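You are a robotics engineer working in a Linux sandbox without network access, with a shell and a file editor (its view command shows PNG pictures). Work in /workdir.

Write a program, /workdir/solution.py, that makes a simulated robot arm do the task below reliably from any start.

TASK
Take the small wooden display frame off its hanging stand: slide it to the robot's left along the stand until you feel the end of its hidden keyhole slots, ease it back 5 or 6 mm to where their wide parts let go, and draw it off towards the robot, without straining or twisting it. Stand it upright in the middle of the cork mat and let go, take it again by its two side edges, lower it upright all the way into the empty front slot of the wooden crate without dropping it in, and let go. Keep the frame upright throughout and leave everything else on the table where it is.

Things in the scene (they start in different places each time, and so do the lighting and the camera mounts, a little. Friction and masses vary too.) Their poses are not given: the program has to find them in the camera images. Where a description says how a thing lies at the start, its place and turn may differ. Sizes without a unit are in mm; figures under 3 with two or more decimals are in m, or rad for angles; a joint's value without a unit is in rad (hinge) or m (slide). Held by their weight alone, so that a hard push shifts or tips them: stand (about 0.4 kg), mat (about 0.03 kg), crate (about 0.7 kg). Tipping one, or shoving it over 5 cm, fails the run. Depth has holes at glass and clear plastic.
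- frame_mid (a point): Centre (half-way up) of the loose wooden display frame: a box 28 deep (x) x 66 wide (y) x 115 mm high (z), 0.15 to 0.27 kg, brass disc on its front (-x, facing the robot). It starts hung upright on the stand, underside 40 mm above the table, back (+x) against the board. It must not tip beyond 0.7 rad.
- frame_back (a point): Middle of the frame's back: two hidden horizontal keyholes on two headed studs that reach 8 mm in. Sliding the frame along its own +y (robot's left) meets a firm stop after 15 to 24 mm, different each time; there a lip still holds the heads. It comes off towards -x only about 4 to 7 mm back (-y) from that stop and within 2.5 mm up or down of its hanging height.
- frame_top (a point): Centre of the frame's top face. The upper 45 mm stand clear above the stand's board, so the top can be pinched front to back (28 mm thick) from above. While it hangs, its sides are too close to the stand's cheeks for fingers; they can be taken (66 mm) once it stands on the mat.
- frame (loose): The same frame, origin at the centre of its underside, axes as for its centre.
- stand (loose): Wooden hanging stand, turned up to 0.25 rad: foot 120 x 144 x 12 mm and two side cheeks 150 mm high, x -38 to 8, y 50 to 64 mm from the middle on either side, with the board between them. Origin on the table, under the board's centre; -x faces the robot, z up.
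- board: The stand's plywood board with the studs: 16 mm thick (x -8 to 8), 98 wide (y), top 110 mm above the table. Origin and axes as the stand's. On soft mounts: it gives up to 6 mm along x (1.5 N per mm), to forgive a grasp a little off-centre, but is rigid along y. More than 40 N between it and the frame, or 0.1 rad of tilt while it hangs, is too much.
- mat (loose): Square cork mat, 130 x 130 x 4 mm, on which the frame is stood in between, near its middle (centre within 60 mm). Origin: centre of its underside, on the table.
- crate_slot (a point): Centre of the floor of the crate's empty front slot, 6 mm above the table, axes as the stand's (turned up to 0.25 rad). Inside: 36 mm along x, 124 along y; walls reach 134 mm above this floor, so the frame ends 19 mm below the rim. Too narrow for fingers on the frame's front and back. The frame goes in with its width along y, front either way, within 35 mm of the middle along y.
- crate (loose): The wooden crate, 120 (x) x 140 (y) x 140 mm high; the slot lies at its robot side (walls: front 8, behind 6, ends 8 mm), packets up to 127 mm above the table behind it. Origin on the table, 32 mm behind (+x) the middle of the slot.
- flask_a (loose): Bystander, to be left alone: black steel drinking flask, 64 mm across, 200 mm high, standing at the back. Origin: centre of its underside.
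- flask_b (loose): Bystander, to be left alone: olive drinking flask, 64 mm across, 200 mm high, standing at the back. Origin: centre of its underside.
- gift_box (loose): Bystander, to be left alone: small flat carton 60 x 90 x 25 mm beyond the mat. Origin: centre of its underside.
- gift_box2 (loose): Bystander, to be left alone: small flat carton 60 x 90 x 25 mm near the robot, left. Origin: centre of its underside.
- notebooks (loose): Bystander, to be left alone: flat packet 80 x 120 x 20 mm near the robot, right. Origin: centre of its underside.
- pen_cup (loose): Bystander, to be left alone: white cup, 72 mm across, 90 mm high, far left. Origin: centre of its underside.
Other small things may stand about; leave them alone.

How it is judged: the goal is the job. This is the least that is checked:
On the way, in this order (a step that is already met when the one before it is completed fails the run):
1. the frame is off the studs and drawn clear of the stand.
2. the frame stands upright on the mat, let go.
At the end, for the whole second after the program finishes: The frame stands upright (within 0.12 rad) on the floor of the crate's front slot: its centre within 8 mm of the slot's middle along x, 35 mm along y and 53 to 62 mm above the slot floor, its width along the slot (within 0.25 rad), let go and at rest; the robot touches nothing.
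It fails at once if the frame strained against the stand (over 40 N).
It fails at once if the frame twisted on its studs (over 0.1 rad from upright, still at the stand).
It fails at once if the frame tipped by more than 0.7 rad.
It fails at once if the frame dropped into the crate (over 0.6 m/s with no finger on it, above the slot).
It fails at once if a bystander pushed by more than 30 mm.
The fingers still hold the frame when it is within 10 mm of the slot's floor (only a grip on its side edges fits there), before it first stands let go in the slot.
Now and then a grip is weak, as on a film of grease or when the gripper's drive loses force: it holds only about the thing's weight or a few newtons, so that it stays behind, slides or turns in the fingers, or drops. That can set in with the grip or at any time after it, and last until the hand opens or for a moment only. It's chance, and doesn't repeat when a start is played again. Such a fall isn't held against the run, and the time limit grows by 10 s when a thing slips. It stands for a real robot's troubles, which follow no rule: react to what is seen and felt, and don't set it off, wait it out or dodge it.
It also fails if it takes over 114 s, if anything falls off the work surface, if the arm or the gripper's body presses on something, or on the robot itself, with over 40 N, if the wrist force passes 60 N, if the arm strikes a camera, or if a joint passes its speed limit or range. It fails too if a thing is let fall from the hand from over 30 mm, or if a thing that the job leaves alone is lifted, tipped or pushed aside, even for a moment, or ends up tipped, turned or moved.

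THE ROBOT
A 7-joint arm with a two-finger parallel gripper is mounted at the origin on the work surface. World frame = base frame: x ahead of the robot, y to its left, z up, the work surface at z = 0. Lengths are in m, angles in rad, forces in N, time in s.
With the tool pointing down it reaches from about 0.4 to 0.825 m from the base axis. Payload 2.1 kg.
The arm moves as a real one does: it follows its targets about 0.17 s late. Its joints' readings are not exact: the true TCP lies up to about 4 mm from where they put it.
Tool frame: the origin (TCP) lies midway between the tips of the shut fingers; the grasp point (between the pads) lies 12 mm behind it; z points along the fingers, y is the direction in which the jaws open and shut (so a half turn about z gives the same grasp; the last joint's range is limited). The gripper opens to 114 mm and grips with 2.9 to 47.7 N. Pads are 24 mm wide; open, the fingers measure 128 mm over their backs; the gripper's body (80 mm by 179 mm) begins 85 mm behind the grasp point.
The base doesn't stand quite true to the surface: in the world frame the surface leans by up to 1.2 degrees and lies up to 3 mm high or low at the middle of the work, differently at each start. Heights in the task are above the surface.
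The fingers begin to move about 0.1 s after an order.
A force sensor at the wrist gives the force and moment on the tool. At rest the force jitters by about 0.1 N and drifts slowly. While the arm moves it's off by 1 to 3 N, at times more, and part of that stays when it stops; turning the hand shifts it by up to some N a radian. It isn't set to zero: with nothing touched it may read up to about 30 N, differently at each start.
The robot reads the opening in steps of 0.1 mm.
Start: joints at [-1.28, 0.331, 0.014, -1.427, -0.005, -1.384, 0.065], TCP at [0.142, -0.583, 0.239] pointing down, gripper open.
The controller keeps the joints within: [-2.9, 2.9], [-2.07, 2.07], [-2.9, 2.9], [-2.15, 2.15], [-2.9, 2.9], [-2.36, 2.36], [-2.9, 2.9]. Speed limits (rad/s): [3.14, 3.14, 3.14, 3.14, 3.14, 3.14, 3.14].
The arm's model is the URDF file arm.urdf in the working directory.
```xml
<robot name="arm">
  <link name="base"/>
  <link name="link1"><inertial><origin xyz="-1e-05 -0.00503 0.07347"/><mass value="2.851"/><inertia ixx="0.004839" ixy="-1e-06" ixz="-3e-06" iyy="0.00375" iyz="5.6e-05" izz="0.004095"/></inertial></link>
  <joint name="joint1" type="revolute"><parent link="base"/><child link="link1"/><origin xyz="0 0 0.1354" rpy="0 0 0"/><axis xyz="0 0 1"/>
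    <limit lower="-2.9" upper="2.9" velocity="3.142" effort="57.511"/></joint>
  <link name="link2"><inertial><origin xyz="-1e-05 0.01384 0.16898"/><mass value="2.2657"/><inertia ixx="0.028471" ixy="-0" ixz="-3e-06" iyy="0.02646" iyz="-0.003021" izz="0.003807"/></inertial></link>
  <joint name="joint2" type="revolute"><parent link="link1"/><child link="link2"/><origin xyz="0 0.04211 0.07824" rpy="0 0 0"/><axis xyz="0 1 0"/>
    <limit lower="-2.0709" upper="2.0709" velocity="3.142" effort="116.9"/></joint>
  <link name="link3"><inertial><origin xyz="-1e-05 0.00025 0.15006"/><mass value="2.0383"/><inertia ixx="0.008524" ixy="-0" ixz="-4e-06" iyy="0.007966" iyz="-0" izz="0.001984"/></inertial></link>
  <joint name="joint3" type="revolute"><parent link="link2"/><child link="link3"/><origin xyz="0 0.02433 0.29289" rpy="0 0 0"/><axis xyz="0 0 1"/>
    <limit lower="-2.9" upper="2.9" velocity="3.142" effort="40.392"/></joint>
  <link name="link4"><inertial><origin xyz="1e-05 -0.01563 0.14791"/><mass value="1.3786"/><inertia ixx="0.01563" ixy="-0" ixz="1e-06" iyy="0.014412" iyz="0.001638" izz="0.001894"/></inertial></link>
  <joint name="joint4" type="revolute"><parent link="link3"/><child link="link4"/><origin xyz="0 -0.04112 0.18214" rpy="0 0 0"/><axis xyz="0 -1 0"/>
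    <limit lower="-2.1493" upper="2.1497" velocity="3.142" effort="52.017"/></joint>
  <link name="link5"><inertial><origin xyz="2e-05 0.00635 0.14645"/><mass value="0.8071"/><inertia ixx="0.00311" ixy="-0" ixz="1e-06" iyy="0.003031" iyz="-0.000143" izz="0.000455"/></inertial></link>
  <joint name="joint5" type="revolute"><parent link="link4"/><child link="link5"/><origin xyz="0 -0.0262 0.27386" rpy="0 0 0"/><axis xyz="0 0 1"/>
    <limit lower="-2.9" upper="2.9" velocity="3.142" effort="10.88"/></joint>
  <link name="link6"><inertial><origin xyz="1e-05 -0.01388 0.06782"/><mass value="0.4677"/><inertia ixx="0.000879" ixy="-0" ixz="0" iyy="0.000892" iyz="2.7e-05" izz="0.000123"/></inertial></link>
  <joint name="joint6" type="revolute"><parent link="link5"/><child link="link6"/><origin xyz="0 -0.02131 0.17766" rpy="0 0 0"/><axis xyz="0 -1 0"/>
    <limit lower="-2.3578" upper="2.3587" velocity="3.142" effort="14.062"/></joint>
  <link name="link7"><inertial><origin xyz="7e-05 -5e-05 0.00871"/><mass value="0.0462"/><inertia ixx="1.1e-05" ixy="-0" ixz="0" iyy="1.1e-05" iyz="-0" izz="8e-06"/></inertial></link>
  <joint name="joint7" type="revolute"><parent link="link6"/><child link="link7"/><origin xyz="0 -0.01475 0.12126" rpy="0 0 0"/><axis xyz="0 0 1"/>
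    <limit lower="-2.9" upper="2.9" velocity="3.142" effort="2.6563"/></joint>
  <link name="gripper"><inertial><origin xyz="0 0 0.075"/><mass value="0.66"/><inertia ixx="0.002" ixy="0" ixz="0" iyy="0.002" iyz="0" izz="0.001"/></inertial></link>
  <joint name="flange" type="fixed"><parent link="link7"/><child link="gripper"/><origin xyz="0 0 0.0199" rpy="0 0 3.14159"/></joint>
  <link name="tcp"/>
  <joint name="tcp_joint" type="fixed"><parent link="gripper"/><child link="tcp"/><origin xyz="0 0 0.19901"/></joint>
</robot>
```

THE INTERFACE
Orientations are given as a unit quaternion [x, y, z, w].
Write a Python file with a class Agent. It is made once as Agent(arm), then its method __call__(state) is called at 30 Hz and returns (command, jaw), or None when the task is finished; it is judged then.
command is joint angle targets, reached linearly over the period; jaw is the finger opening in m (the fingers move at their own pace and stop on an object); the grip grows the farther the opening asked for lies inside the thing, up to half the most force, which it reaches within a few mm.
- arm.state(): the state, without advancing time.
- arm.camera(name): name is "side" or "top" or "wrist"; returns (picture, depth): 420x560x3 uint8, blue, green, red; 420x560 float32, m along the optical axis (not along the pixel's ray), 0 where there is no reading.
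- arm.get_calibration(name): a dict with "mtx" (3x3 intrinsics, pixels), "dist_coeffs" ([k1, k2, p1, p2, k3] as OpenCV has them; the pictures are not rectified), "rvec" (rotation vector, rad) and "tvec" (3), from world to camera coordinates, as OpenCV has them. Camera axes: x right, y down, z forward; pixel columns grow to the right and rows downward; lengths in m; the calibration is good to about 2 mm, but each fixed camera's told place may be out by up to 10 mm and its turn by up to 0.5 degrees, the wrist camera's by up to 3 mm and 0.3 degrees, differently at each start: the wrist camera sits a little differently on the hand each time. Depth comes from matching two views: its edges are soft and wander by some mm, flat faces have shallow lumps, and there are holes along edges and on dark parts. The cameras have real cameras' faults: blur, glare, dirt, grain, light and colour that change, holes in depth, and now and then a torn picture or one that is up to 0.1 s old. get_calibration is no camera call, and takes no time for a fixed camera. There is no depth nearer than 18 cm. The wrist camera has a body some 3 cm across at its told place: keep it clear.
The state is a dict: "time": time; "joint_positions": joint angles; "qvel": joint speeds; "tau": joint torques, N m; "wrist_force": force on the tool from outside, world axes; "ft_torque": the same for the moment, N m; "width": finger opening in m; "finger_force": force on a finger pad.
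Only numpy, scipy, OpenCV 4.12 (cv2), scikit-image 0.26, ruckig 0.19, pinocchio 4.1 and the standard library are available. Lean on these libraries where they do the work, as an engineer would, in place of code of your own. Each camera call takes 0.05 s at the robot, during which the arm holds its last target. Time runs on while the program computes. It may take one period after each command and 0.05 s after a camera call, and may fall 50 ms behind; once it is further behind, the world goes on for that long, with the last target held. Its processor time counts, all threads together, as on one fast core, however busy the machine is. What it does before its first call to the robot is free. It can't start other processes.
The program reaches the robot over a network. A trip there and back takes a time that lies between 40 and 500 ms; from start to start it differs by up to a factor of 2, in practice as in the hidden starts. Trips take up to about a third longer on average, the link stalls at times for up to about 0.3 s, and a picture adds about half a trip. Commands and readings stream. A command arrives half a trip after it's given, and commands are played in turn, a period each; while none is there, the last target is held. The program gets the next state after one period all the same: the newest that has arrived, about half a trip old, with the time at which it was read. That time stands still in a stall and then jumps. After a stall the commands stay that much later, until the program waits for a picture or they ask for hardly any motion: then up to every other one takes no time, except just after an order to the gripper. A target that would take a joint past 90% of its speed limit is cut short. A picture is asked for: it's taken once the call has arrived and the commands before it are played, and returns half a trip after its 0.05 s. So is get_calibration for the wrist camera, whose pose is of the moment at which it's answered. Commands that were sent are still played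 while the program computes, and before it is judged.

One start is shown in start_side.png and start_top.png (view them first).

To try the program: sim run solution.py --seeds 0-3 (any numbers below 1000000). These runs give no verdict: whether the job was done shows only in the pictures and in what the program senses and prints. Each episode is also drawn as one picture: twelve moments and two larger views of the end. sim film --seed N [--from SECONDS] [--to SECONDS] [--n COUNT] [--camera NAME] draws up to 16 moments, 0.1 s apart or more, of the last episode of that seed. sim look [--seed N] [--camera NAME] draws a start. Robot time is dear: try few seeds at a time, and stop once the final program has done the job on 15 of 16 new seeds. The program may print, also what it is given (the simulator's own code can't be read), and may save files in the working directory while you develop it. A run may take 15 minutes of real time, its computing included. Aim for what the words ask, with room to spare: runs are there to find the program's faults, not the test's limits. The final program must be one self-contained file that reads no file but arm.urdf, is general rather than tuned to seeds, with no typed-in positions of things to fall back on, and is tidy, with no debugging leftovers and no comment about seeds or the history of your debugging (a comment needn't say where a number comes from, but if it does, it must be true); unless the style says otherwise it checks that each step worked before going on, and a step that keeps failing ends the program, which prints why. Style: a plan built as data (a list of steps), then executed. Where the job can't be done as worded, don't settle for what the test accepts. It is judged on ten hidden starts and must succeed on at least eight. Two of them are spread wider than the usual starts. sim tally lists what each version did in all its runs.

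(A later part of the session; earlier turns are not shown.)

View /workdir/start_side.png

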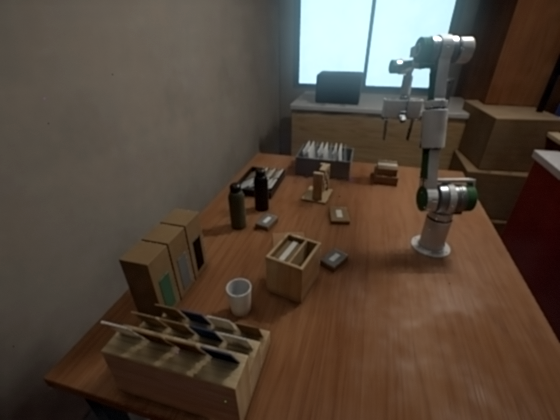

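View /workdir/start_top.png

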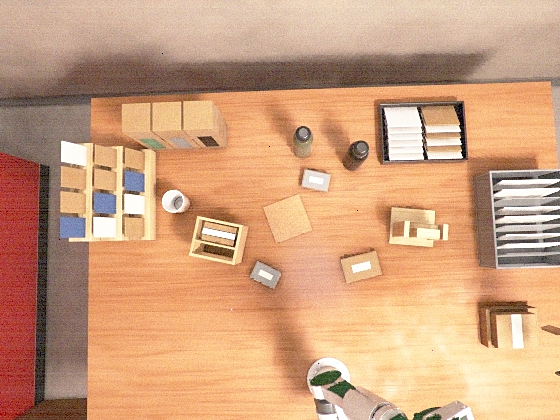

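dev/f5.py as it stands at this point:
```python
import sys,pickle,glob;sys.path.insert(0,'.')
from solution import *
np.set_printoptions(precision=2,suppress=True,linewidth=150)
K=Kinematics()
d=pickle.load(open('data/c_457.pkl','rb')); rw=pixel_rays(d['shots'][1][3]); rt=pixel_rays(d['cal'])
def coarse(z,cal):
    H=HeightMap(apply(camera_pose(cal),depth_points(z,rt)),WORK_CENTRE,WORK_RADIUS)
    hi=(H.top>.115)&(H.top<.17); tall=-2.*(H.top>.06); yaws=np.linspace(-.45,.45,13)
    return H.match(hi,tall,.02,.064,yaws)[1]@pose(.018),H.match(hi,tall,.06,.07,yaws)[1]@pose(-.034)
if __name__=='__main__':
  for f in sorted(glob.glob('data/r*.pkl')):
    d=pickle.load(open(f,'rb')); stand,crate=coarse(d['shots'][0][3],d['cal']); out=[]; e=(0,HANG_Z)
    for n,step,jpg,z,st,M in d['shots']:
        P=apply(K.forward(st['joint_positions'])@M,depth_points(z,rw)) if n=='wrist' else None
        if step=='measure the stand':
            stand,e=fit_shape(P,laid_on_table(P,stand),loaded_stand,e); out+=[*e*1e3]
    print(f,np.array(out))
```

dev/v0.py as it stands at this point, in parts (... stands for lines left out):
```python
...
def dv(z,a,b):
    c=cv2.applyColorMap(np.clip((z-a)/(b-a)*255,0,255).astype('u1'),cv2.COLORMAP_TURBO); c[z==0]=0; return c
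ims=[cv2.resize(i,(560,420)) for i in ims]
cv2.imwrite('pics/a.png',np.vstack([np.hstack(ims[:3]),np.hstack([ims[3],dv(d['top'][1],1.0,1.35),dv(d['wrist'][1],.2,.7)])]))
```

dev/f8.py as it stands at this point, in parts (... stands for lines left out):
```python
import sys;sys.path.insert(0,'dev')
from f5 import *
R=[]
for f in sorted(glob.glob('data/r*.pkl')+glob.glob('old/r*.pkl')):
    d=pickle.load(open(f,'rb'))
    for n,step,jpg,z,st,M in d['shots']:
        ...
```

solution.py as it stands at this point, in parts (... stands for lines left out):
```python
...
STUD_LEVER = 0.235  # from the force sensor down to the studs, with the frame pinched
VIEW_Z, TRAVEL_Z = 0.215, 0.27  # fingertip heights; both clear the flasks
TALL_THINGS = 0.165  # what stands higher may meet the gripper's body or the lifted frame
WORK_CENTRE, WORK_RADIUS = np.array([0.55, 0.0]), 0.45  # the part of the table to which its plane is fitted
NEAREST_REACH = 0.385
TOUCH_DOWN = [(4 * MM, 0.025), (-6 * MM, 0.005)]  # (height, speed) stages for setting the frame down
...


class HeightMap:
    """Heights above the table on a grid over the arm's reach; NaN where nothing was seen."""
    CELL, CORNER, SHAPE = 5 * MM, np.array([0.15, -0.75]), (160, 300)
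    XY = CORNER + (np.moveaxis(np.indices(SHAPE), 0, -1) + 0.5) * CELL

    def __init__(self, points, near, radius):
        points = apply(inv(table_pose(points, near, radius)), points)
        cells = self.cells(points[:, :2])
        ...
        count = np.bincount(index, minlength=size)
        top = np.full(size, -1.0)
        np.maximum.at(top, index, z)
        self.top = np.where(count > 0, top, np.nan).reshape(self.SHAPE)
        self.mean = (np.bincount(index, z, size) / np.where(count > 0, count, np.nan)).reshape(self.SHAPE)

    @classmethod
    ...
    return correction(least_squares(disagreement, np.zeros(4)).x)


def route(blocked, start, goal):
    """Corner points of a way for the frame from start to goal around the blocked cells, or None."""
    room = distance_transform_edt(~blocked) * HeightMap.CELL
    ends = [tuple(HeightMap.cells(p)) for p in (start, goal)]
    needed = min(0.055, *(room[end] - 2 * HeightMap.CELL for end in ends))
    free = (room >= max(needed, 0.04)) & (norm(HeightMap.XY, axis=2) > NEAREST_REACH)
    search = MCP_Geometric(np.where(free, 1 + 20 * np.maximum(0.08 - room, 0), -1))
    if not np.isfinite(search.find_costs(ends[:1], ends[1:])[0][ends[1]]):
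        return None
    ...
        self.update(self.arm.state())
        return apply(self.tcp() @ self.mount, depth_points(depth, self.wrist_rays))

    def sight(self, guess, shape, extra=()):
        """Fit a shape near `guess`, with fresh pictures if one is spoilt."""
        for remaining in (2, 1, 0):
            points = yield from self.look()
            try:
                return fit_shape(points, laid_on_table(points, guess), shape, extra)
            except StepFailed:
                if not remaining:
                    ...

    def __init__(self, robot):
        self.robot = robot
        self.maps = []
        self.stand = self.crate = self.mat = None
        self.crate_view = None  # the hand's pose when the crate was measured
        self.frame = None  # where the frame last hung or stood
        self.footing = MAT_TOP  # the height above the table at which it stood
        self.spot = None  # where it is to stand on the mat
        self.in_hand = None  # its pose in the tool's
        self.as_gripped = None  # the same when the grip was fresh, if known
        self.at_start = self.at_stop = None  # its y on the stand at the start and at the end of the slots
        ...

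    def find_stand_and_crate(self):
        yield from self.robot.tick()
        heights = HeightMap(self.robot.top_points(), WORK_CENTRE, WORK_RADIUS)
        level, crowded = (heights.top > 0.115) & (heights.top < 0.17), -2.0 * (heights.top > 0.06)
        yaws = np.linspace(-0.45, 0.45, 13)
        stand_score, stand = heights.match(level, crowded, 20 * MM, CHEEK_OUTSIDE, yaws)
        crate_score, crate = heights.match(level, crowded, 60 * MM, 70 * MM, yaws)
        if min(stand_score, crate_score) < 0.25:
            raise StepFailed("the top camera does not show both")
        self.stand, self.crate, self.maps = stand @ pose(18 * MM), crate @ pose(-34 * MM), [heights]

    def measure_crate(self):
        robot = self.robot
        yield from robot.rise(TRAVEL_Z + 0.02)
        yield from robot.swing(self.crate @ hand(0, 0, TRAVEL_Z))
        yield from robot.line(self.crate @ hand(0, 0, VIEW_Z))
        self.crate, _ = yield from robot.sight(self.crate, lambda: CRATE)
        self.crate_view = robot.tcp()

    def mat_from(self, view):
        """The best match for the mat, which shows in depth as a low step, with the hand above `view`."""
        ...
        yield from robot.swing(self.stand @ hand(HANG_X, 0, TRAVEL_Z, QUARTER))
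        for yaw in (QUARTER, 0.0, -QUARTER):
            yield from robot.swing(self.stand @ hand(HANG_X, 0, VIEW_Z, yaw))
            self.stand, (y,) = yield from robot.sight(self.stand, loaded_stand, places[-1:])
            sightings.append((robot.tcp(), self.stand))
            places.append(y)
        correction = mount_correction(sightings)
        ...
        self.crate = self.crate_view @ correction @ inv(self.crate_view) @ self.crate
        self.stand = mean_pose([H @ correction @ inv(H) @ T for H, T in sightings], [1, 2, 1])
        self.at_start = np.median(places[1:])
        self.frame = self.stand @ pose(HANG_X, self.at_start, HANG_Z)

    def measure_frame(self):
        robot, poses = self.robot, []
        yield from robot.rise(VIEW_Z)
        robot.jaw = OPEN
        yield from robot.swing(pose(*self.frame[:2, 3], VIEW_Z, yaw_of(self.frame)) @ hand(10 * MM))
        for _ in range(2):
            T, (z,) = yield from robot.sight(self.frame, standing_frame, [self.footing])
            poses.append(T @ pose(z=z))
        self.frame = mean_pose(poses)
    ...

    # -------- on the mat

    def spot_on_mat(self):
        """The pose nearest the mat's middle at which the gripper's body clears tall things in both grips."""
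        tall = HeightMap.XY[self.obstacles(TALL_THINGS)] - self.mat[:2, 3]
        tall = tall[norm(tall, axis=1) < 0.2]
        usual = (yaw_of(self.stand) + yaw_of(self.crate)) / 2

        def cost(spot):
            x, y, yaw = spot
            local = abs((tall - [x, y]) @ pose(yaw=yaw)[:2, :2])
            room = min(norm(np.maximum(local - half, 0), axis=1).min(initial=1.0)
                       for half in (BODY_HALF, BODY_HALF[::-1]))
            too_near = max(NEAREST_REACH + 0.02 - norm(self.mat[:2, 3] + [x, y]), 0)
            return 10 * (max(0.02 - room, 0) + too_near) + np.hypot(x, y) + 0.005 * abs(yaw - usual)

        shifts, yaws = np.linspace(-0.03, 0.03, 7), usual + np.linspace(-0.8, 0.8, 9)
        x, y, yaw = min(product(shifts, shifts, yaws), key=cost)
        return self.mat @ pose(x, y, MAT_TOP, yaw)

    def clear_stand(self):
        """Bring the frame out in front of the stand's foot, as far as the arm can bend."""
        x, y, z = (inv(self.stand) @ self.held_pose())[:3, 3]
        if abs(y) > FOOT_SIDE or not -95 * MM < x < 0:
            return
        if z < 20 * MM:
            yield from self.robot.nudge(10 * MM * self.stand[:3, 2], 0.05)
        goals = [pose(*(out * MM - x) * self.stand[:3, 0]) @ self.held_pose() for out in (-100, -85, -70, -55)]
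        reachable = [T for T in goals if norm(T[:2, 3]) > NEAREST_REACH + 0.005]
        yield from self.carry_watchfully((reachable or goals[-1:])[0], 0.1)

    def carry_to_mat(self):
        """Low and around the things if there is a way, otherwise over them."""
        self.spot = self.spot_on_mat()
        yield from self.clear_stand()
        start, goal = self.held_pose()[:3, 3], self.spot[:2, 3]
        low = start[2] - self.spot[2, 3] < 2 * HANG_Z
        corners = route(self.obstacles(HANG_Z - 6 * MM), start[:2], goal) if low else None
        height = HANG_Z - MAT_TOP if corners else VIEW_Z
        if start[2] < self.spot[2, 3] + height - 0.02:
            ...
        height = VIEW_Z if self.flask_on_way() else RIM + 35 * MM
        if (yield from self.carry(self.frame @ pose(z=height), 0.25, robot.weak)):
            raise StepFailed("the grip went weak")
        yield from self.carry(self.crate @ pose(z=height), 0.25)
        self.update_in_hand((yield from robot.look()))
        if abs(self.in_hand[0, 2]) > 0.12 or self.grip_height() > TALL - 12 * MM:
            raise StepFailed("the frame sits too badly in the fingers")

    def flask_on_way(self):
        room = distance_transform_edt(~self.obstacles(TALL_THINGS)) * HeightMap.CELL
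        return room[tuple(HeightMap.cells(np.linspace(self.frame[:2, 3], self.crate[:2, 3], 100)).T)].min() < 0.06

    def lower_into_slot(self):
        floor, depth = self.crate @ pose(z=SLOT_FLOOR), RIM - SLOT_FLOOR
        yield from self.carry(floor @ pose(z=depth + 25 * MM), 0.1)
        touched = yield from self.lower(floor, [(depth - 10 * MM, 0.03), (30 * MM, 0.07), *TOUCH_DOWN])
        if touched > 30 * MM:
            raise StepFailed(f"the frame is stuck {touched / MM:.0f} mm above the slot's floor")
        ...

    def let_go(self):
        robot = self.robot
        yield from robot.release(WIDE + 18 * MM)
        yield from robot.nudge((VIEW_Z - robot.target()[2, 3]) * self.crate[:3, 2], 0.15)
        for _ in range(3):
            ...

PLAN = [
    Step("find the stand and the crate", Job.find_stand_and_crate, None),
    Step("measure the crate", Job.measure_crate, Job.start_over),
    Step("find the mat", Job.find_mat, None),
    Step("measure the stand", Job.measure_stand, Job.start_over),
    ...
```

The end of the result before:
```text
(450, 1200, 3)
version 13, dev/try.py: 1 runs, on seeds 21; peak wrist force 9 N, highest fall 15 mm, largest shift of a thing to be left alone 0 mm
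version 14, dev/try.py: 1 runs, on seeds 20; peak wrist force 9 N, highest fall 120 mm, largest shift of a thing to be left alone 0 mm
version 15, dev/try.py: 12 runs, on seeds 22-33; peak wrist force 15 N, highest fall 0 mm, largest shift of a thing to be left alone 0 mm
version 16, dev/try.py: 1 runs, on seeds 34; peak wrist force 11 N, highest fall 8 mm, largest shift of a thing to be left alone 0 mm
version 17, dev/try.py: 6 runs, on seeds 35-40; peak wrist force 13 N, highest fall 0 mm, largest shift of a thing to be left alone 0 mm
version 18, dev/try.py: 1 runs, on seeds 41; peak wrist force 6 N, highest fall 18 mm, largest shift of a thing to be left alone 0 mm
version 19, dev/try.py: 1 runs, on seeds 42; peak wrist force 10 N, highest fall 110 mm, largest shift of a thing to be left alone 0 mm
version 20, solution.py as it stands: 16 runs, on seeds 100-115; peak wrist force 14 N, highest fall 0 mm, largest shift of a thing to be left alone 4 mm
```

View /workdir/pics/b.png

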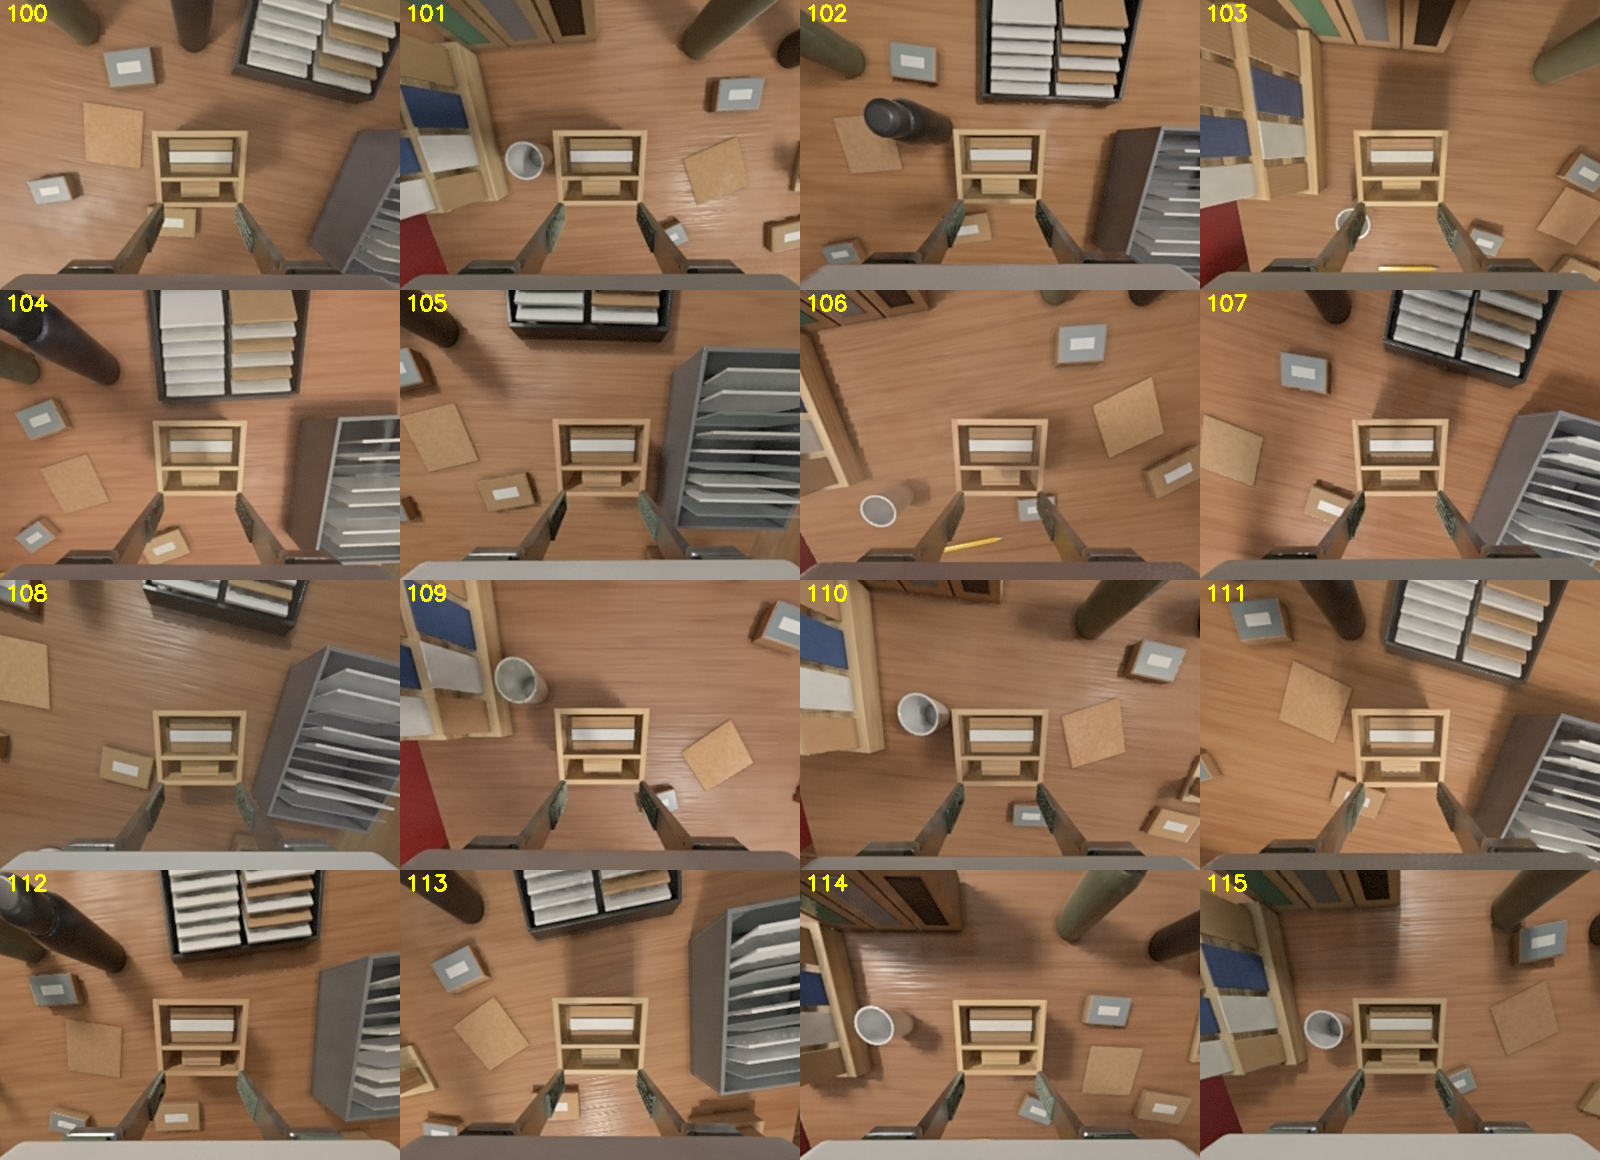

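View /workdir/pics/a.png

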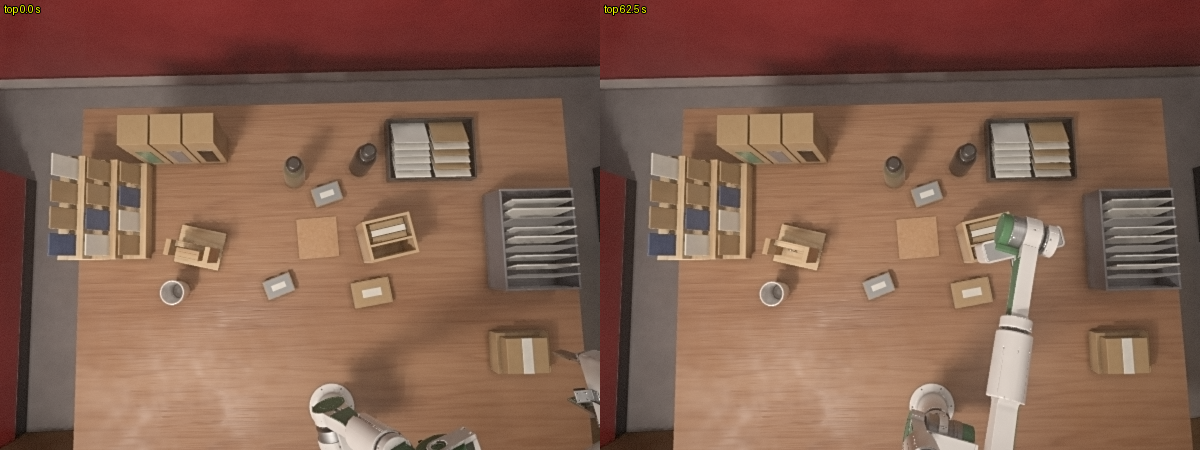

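```bash
cd /workdir; sim tally | cut -c1-170| head -14; python - <<'E'
import cv2,glob,numpy as np
out=[]
for s in range(100,116):
    im=cv2.imread(glob.glob(f'pics/part_*_{s}.png')[0]); a=cv2.cvtColor(im[:,:600],cv2.COLOR_BGR2GRAY).astype('f4');b=cv2.cvtColor(im[:,600:],cv2.COLOR_BGR2GRAY).astype('f4')
    d=np.clip(128+3*cv2.GaussianBlur(b-a,(0,0),.6),0,255).astype('u1')[90:340,100:540]
    out.append(cv2.putText(d.copy(),str(s),(5,20),0,.7,255,2))
cv2.imwrite('pics/a.png',np.vstack([np.hstack(out[i:i+4]) for i in range(0,16,4)]))
E
```

View /workdir/pics/a.png

View /workdir/pics/film_75_102.png

```text
versions 1-8: 32 runs
version 9, dev/try.py: 1 runs, on seeds 19; peak wrist force 11 N, highest fall 63 mm, largest shift of a thing to be left alone 0 mm
version 10, dev/try.py: 1 runs, on seeds 20; peak wrist force 5 N, highest fall 1 mm, largest shift of a thing to be left alone 0 mm
version 11, dev/try.py: 1 runs, on seeds 18; peak wrist force 5 N, highest fall 18 mm, largest shift of a thing to be left alone 0 mm
version 12, dev/try.py: 1 runs, on seeds 20; peak wrist force 5 N, highest fall 0 mm, largest shift of a thing to be left alone 0 mm
version 13, dev/try.py: 1 runs, on seeds 21; peak wrist force 9 N, highest fall 15 mm, largest shift of a thing to be left alone 0 mm
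version 14, dev/try.py: 1 runs, on seeds 20; peak wrist force 9 N, highest fall 120 mm, largest shift of a thing to be left alone 0 mm
version 15, dev/try.py: 12 runs, on seeds 22-33; peak wrist force 15 N, highest fall 0 mm, largest shift of a thing to be left alone 0 mm
version 16, dev/try.py: 1 runs, on seeds 34; peak wrist force 11 N, highest fall 8 mm, largest shift of a thing to be left alone 0 mm
version 17, dev/try.py: 6 runs, on seeds 35-40; peak wrist force 13 N, highest fall 0 mm, largest shift of a thing to be left alone 0 mm
version 18, dev/try.py: 1 runs, on seeds 41; peak wrist force 6 N, highest fall 18 mm, largest shift of a thing to be left alone 0 mm
version 19, dev/try.py: 1 runs, on seeds 42; peak wrist force 10 N, highest fall 110 mm, largest shift of a thing to be left alone 0 mm
version 20, solution.py as it stands: 16 runs, on seeds 100-115; peak wrist force 14 N, highest fall 0 mm, largest shift of a thing to be left alone 4 mm
```

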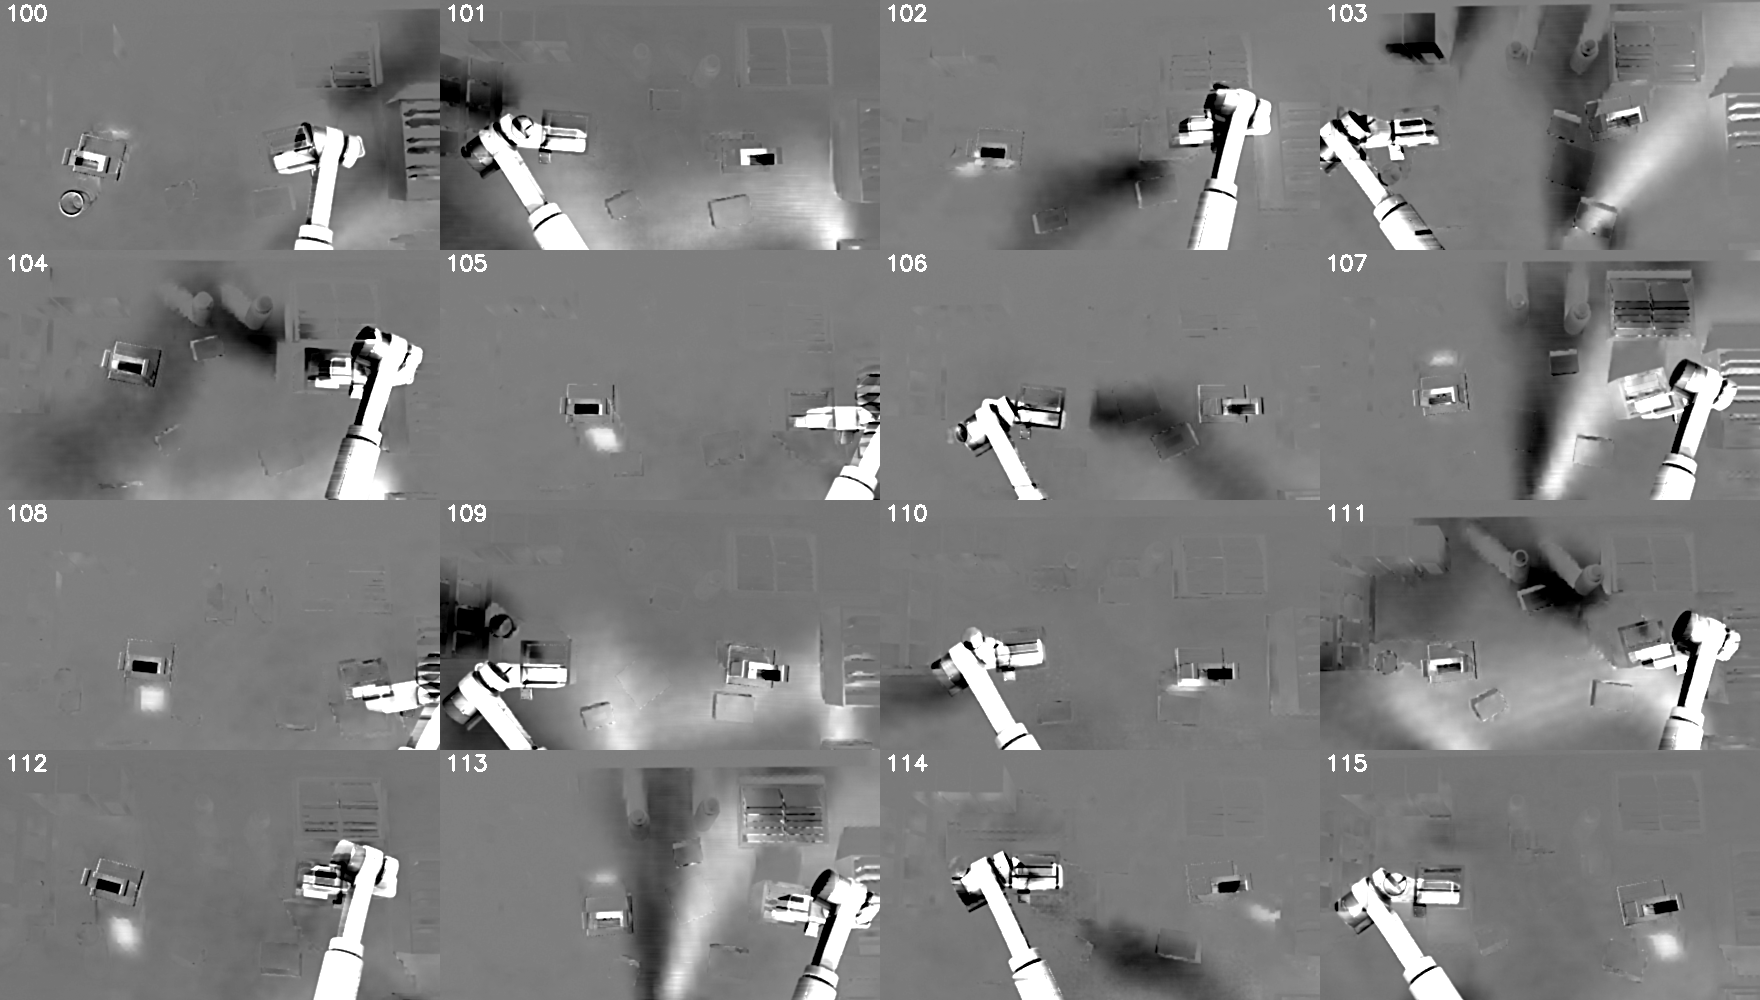

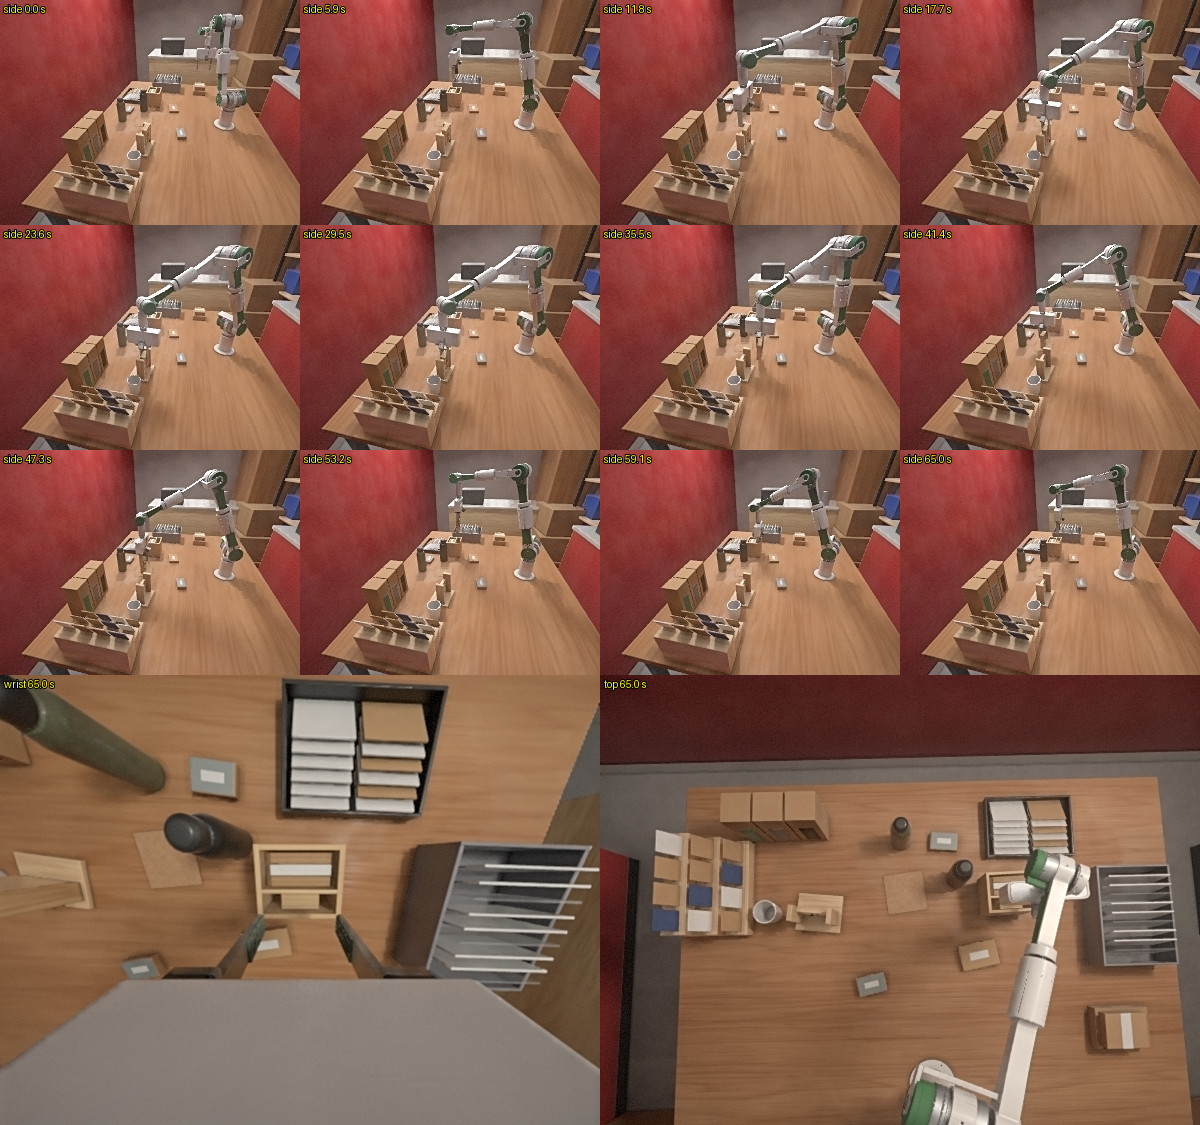

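```bash
cd /workdir; cp solution.py dev/solution_v20.py; python - <<'E'
s=open('solution.py').read()
def rep(a,b):
    global s
    assert s.count(a)==1,(s.count(a),a)
    s=s.replace(a,b)
def between(a,b,new):
    global s
    i=s.index(a); j=s.index(b,i); s=s[:i]+new+s[j:]
rep('''    """Heights above the table on a grid over the arm's reach; NaN where nothing was seen."""''','''    """Heights above the table on a grid over the arm's reach; NaN where fewer than `least` points fell."""''')
rep("def __init__(self, points, near, radius):","def __init__(self, points, near, radius, least=1):")
rep("np.where(count > 0, top, np.nan)","np.where(count >= least, top, np.nan)")
rep("np.where(count > 0, count, np.nan)","np.where(count >= least, count, np.nan)")
rep('''def route(blocked''','''def room_around(xy, T, half):
    """The distance from a rectangle of half sizes `half`, lying at T, to the nearest of the points."""
    return norm(np.maximum(abs((xy - T[:2, 3]) @ T[:2, :2]) - half, 0), axis=1).min(initial=1.0)


def route(blocked''')
rep('''    def sight(self, guess, shape, extra=()):
        """Fit a shape near `guess`, with fresh pictures if one is spoilt."""''','''    def sight(self, guess, shape, extra=()):
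        """Fit a shape near `guess`, with fresh pictures if one is spoilt; returns pose, extra and all points."""''')
rep("return fit_shape(points, laid_on_table(points, guess), shape, extra)","return *fit_shape(points, laid_on_table(points, guess), shape, extra), points")
rep('''        self.crate, _ = yield from robot.sight(self.crate, lambda: CRATE)
        self.crate_view = robot.tcp()
''','''        self.crate, _, points = yield from robot.sight(self.crate, lambda: CRATE)
        self.crate_view = robot.tcp()
        self.maps.append(HeightMap(points, self.crate[:2, 3], 0.25, least=8))
''')
rep("T, (z,) = yield from robot.sight","T, (z,), _ = yield from robot.sight")
rep('''            self.stand, (y,) = yield from robot.sight(self.stand, loaded_stand, places[-1:])
''','''            self.stand, (y,), points = yield from robot.sight(self.stand, loaded_stand, places[-1:])
            self.maps.append(HeightMap(points, self.stand[:2, 3], 0.25, least=8))
''')
rep('''        self.frame = self.stand @ pose(HANG_X, self.at_start, HANG_Z)
''','''        self.frame = self.stand @ pose(HANG_X, self.at_start, HANG_Z)
        top_points, rough = self.overview
        error = np.mean([self.stand[:2, 3], self.crate[:2, 3]], axis=0) - rough
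        self.maps.append(HeightMap(top_points + [*error, 0], WORK_CENTRE, WORK_RADIUS))
''')
rep('''        heights = HeightMap(self.robot.top_points(), WORK_CENTRE, WORK_RADIUS)
''','''        points = self.robot.top_points()
        heights = HeightMap(points, WORK_CENTRE, WORK_RADIUS)
''')
rep('''        self.stand, self.crate, self.maps = stand @ pose(18 * MM), crate @ pose(-34 * MM), [heights]
''','''        self.stand, self.crate, self.maps = stand @ pose(18 * MM), crate @ pose(-34 * MM), []
        self.overview = points, np.mean([self.stand[:2, 3], self.crate[:2, 3]], axis=0)
''')
rep('''        self.maps = []
''','''        self.maps = []
        self.overview = None  # the top camera's points, and where they put the midpoint of stand and crate
''')
between("    def spot_on_mat","    def carry_to_mat",'''    def spot_on_mat(self):
        """The pose nearest the mat's middle at which the gripper's body clears tall things in both grips."""
        tall = HeightMap.XY[self.obstacles(TALL_THINGS)]
        tall = tall[norm(tall - self.mat[:2, 3], axis=1) < 0.2]
        usual = (yaw_of(self.stand) + yaw_of(self.crate)) / 2

        def cost(spot):
            room = min(room_around(tall, spot, half) for half in (BODY_HALF, BODY_HALF[::-1]))
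            cramped = max(CLEARANCE - room, 0) + max(NEAREST_REACH + 0.02 - norm(spot[:2, 3]), 0)
            return 10 * cramped + norm(spot[:2, 3] - self.mat[:2, 3]) + 0.005 * abs(yaw_of(spot) - usual)

        shifts, yaws = np.linspace(-0.03, 0.03, 7), usual + np.linspace(-0.8, 0.8, 9)
        return min((self.mat @ pose(x, y, MAT_TOP, yaw) for x, y, yaw in product(shifts, shifts, yaws)), key=cost)

    def way_out(self, frame):
        """The frame's pose in front of the stand: as far out as other things and the arm's reach allow."""
        things = HeightMap.XY[self.obstacles(LOW_THINGS) & ~HeightMap.under(self.stand, STAND, 16 * MM)]
        x = (inv(self.stand) @ frame)[0, 3]
        goals = [pose(*(out * MM - x) * self.stand[:3, 0]) @ frame for out in (-55, -70, -85, -100)]
        best = goals[0]
        for goal in goals[1:]:
            if norm(goal[:2, 3]) < NEAREST_REACH + 0.005 or room_around(things, goal, FRAME[0, 1:4:2]) < CLEARANCE:
                break
            best = goal
        return best

    def clear_stand(self):
        x, y, z = (inv(self.stand) @ self.held_pose())[:3, 3]
        if abs(y) < FOOT_SIDE and -55 * MM < x < 0:
            if z < 20 * MM:
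                yield from self.robot.nudge(10 * MM * self.stand[:3, 2], 0.05)
            yield from self.carry_watchfully(self.way_out(self.held_pose()), 0.1)

''')
rep("self.obstacles(HANG_Z - 6 * MM)","self.obstacles(LOW_THINGS)")
rep("WORK_CENTRE, WORK_RADIUS =","LOW_THINGS = HANG_Z - 7 * MM  # what stands higher may meet the frame carried at its hanging height\nCLEARANCE = 20 * MM\nWORK_CENTRE, WORK_RADIUS =")
between("    needed = min(0.055","    search = MCP",'''    radius = np.hypot(THICK, WIDE) / 2
    needed = min(radius + CLEARANCE, *(room[end] - HeightMap.CELL for end in ends))
    if needed < radius + CLEARANCE / 2:
        return None
    free = (room >= needed) & (norm(HeightMap.XY, axis=2) > NEAREST_REACH)
''')
rep('''        yield from self.carry(self.crate @ pose(z=height), 0.25)
''','''        self.slot = self.spot_in_slot()
        yield from self.carry(self.slot @ pose(z=height - SLOT_FLOOR), 0.25)
''')
rep('''    def lower_into_slot(self):
        floor, depth = self.crate @ pose(z=SLOT_FLOOR), RIM - SLOT_FLOOR
        yield from self.carry(floor @ pose(z=depth + 25 * MM), 0.1)
        touched = yield from self.lower(floor,''','''    def spot_in_slot(self):
        """The slot's middle, or a little along it if the gripper's body needs the room."""
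        tall = HeightMap.XY[self.obstacles(TALL_THINGS)]
        spots = [self.crate @ pose(0, y * MM, SLOT_FLOOR) for y in (0, 5, -5, 10, -10)]
        return max(spots, key=lambda spot: min(room_around(tall, spot, BODY_HALF), CLEARANCE))

    def lower_into_slot(self):
        depth = RIM - SLOT_FLOOR
        yield from self.carry(self.slot @ pose(z=depth + 25 * MM), 0.1)
        touched = yield from self.lower(self.slot,''')
rep("        self.spot = None  # where it is to stand on the mat\n","        self.spot = self.slot = None  # where it is to stand on the mat and in the crate\n")
rep("yield from robot.release(WIDE + 18 * MM)","yield from robot.release(WIDE + 14 * MM)")
rep(".T)].min() < 0.06",".T)].min() < 0.07")
open('solution.py','w').write(s)
E
awk 'length>120' solution.py
cat > dev/f9.py <<'E'
import sys;sys.path.insert(0,'dev')
from f5 import *
import solution
class R:  # replays logged pictures through the real perception steps
    def __init__(s,d):
        s.sh=list(d['shots']); s.d=d; s.mount=s.sh[1][5]; s.st=s.sh[0][4]
    def top_points(s): return apply(camera_pose(s.d['cal']),depth_points(s.sh.pop(0)[3],rt))
    def look(s):
        x=s.sh.pop(0); s.st=x[4]; return apply(s.tcp()@s.mount,depth_points(x[3],rw)); yield
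    def tcp(s): return K.forward(s.st['joint_positions'])
    sight=Robot.sight
    def __getattr__(s,n): return lambda *a,**k: iter(())
ims=[]
for f in sorted(sum([glob.glob(g) for g in sys.argv[1:]],[])):
    d=pickle.load(open(f,'rb'))
    if len(d['shots'])<7 or d['shots'][1][1]!='measure the crate': continue
    J=Job(R(d))
    try:
        for a in (J.find_stand_and_crate,J.measure_crate,J.find_mat,J.measure_stand): list(a())
    except StepFailed as e: print(f,'FAIL',e); continue
    T=J.way_out(J.stand@pose(-.038,.0065,.04)); spot=J.spot_on_mat(); B=J.obstacles(LOW_THINGS); c=route(B,T[:2,3],spot[:2,3])
    print(f,'out %.0f'%((inv(J.stand)@T)[0,3]*1e3),'corners',c and len(c),'spot',(spot-J.mat)[:2,3]*1e3,'slot',(inv(J.crate)@J.spot_in_slot())[1,3].round(3))
    im=np.zeros(B.shape+(3,),'u1'); im[B]=(160,160,160); im[J.obstacles(TALL_THINGS)]=(0,0,255); im=cv2.resize(im,None,fx=2,fy=2,interpolation=0)
    px=lambda p:tuple(int(v) for v in ((p-HeightMap.CORNER)/.0025)[::-1])
    pts=[T[:2,3]]+(c or [])
    for a,b in zip(pts,pts[1:]): cv2.line(im,px(a),px(b),(0,255,0))
    for p in pts+[spot[:2,3]]: cv2.circle(im,px(p),14,(0,255,255))
    ims.append(cv2.putText(im[::-1,::-1][40:280,60:540].copy(),f[-9:-4],(3,230),0,.5,(255,255,0)))
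while len(ims)%4: ims.append(ims[0]*0)
cv2.imwrite('pics/a.png',np.vstack([np.hstack(ims[i:i+4]) for i in range(0,min(len(ims),28),4)]))
E
OMP_NUM_THREADS=1 python dev/f9.py 'old/r*.pkl' 'data/r*.pkl'
```

View /workdir/pics/a.png

```text
data/r61378.pkl out -55 corners None spot [-0.   -0.03] slot 0.0
data/r72863.pkl out -55 corners None spot [0.  0.1] slot 0.0
old/r02527.pkl out -55 corners None spot [-0.03 -0.04] slot 0.0
old/r05166.pkl out -55 corners None spot [0.08 0.05] slot -0.0
old/r09146.pkl out -55 corners None spot [-0.07  0.05] slot -0.0
old/r09796.pkl out -55 corners None spot [-0.06  0.  ] slot -0.0
old/r10494.pkl out -55 corners None spot [ 0.02 -0.03] slot 0.0
old/r11376.pkl out -55 corners None spot [-0.03  0.07] slot 0.0
old/r11419.pkl out -55 corners None spot [0.06 0.03] slot -0.0
old/r13131.pkl out -55 corners None spot [-0.04 -0.03] slot -0.0
old/r18953.pkl out -55 corners None spot [0.05 0.01] slot -0.0
old/r22320.pkl out -55 corners None spot [0.04 0.04] slot -0.0
old/r23037.pkl out -55 corners None spot [0.03 0.04] slot -0.0
old/r23376.pkl out -55 corners None spot [0.07 0.02] slot 0.0
old/r24444.pkl out -55 corners None spot [ 0.01 -0.04] slot -0.0
old/r24546.pkl out -55 corners None spot [0.07 0.  ] slot 0.0
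old/r25530.pkl out -55 corners None spot [-0.03  0.04] slot 0.0
old/r28867.pkl out -55 corners None spot [-0.03  0.05] slot -0.0
old/r29285.pkl out -55 corners None spot [0.04 0.03] slot 0.0
old/r29718.pkl out -55 corners None spot [0.08 0.07] slot 0.0
old/r34872.pkl out -55 corners None spot [0.   0.07] slot 0.0
old/r36891.pkl out -55 corners None spot [0.07 0.02] slot -0.0
old/r38913.pkl out -55 corners None spot [ 0.01 -0.05] slot 0.0
old/r41127.pkl out -55 corners None spot [0.03 0.04] slot 0.0
old/r42245.pkl out -55 corners None spot [-0.02  0.06] slot -0.0
old/r44106.pkl out -55 corners None spot [-0.05 -0.02] slot -0.0
old/r44997.pkl out -55 corners None spot [-0.02  0.06] slot 0.0
old/r47331.pkl out -55 corners None spot [ 0.06 -0.02] slot 0.0
old/r47391.pkl out -55 corners None spot [-0.05 -0.06] slot 0.0
old/r47828.pkl FAIL no mat in sight
old/r53485.pkl out -55 corners None spot [ 0.06 -0.02] slot 0.0
old/r54343.pkl out -55 corners None spot [0.03 0.06] slot 0.0
old/r55852.pkl out -55 corners None spot [0.03 0.01] slot -0.0
old/r57507.pkl out -55 corners None spot [-0.03  0.04] slot 0.0
old/r59041.pkl out -55 corners None spot [-0.01  0.05] slot 0.0
old/r61631.pkl out -55 corners None spot [-0.01 -0.04] slot -0.0
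old/r65065.pkl out -55 corners None spot [-0.01  0.05] slot 0.0
old/r76302.pkl out -55 corners None spot [-0.05  0.  ] slot 0.0
old/r78404.pkl out -55 corners None spot [-0.05  0.01] slot 0.0
old/r81645.pkl out -55 corners None spot [0.01 0.1 ] slot 0.0
old/r83366.pkl out -55 corners None spot [-0.02  0.01] slot -0.01
old/r86730.pkl out -55 corners None spot [0.05 0.05] slot 0.0
old/r89197.pkl out -55 corners None spot [-0.   0.1] slot -0.0
old/r91716.pkl out -55 corners None spot [-0.01 -0.04] slot 0.0
```

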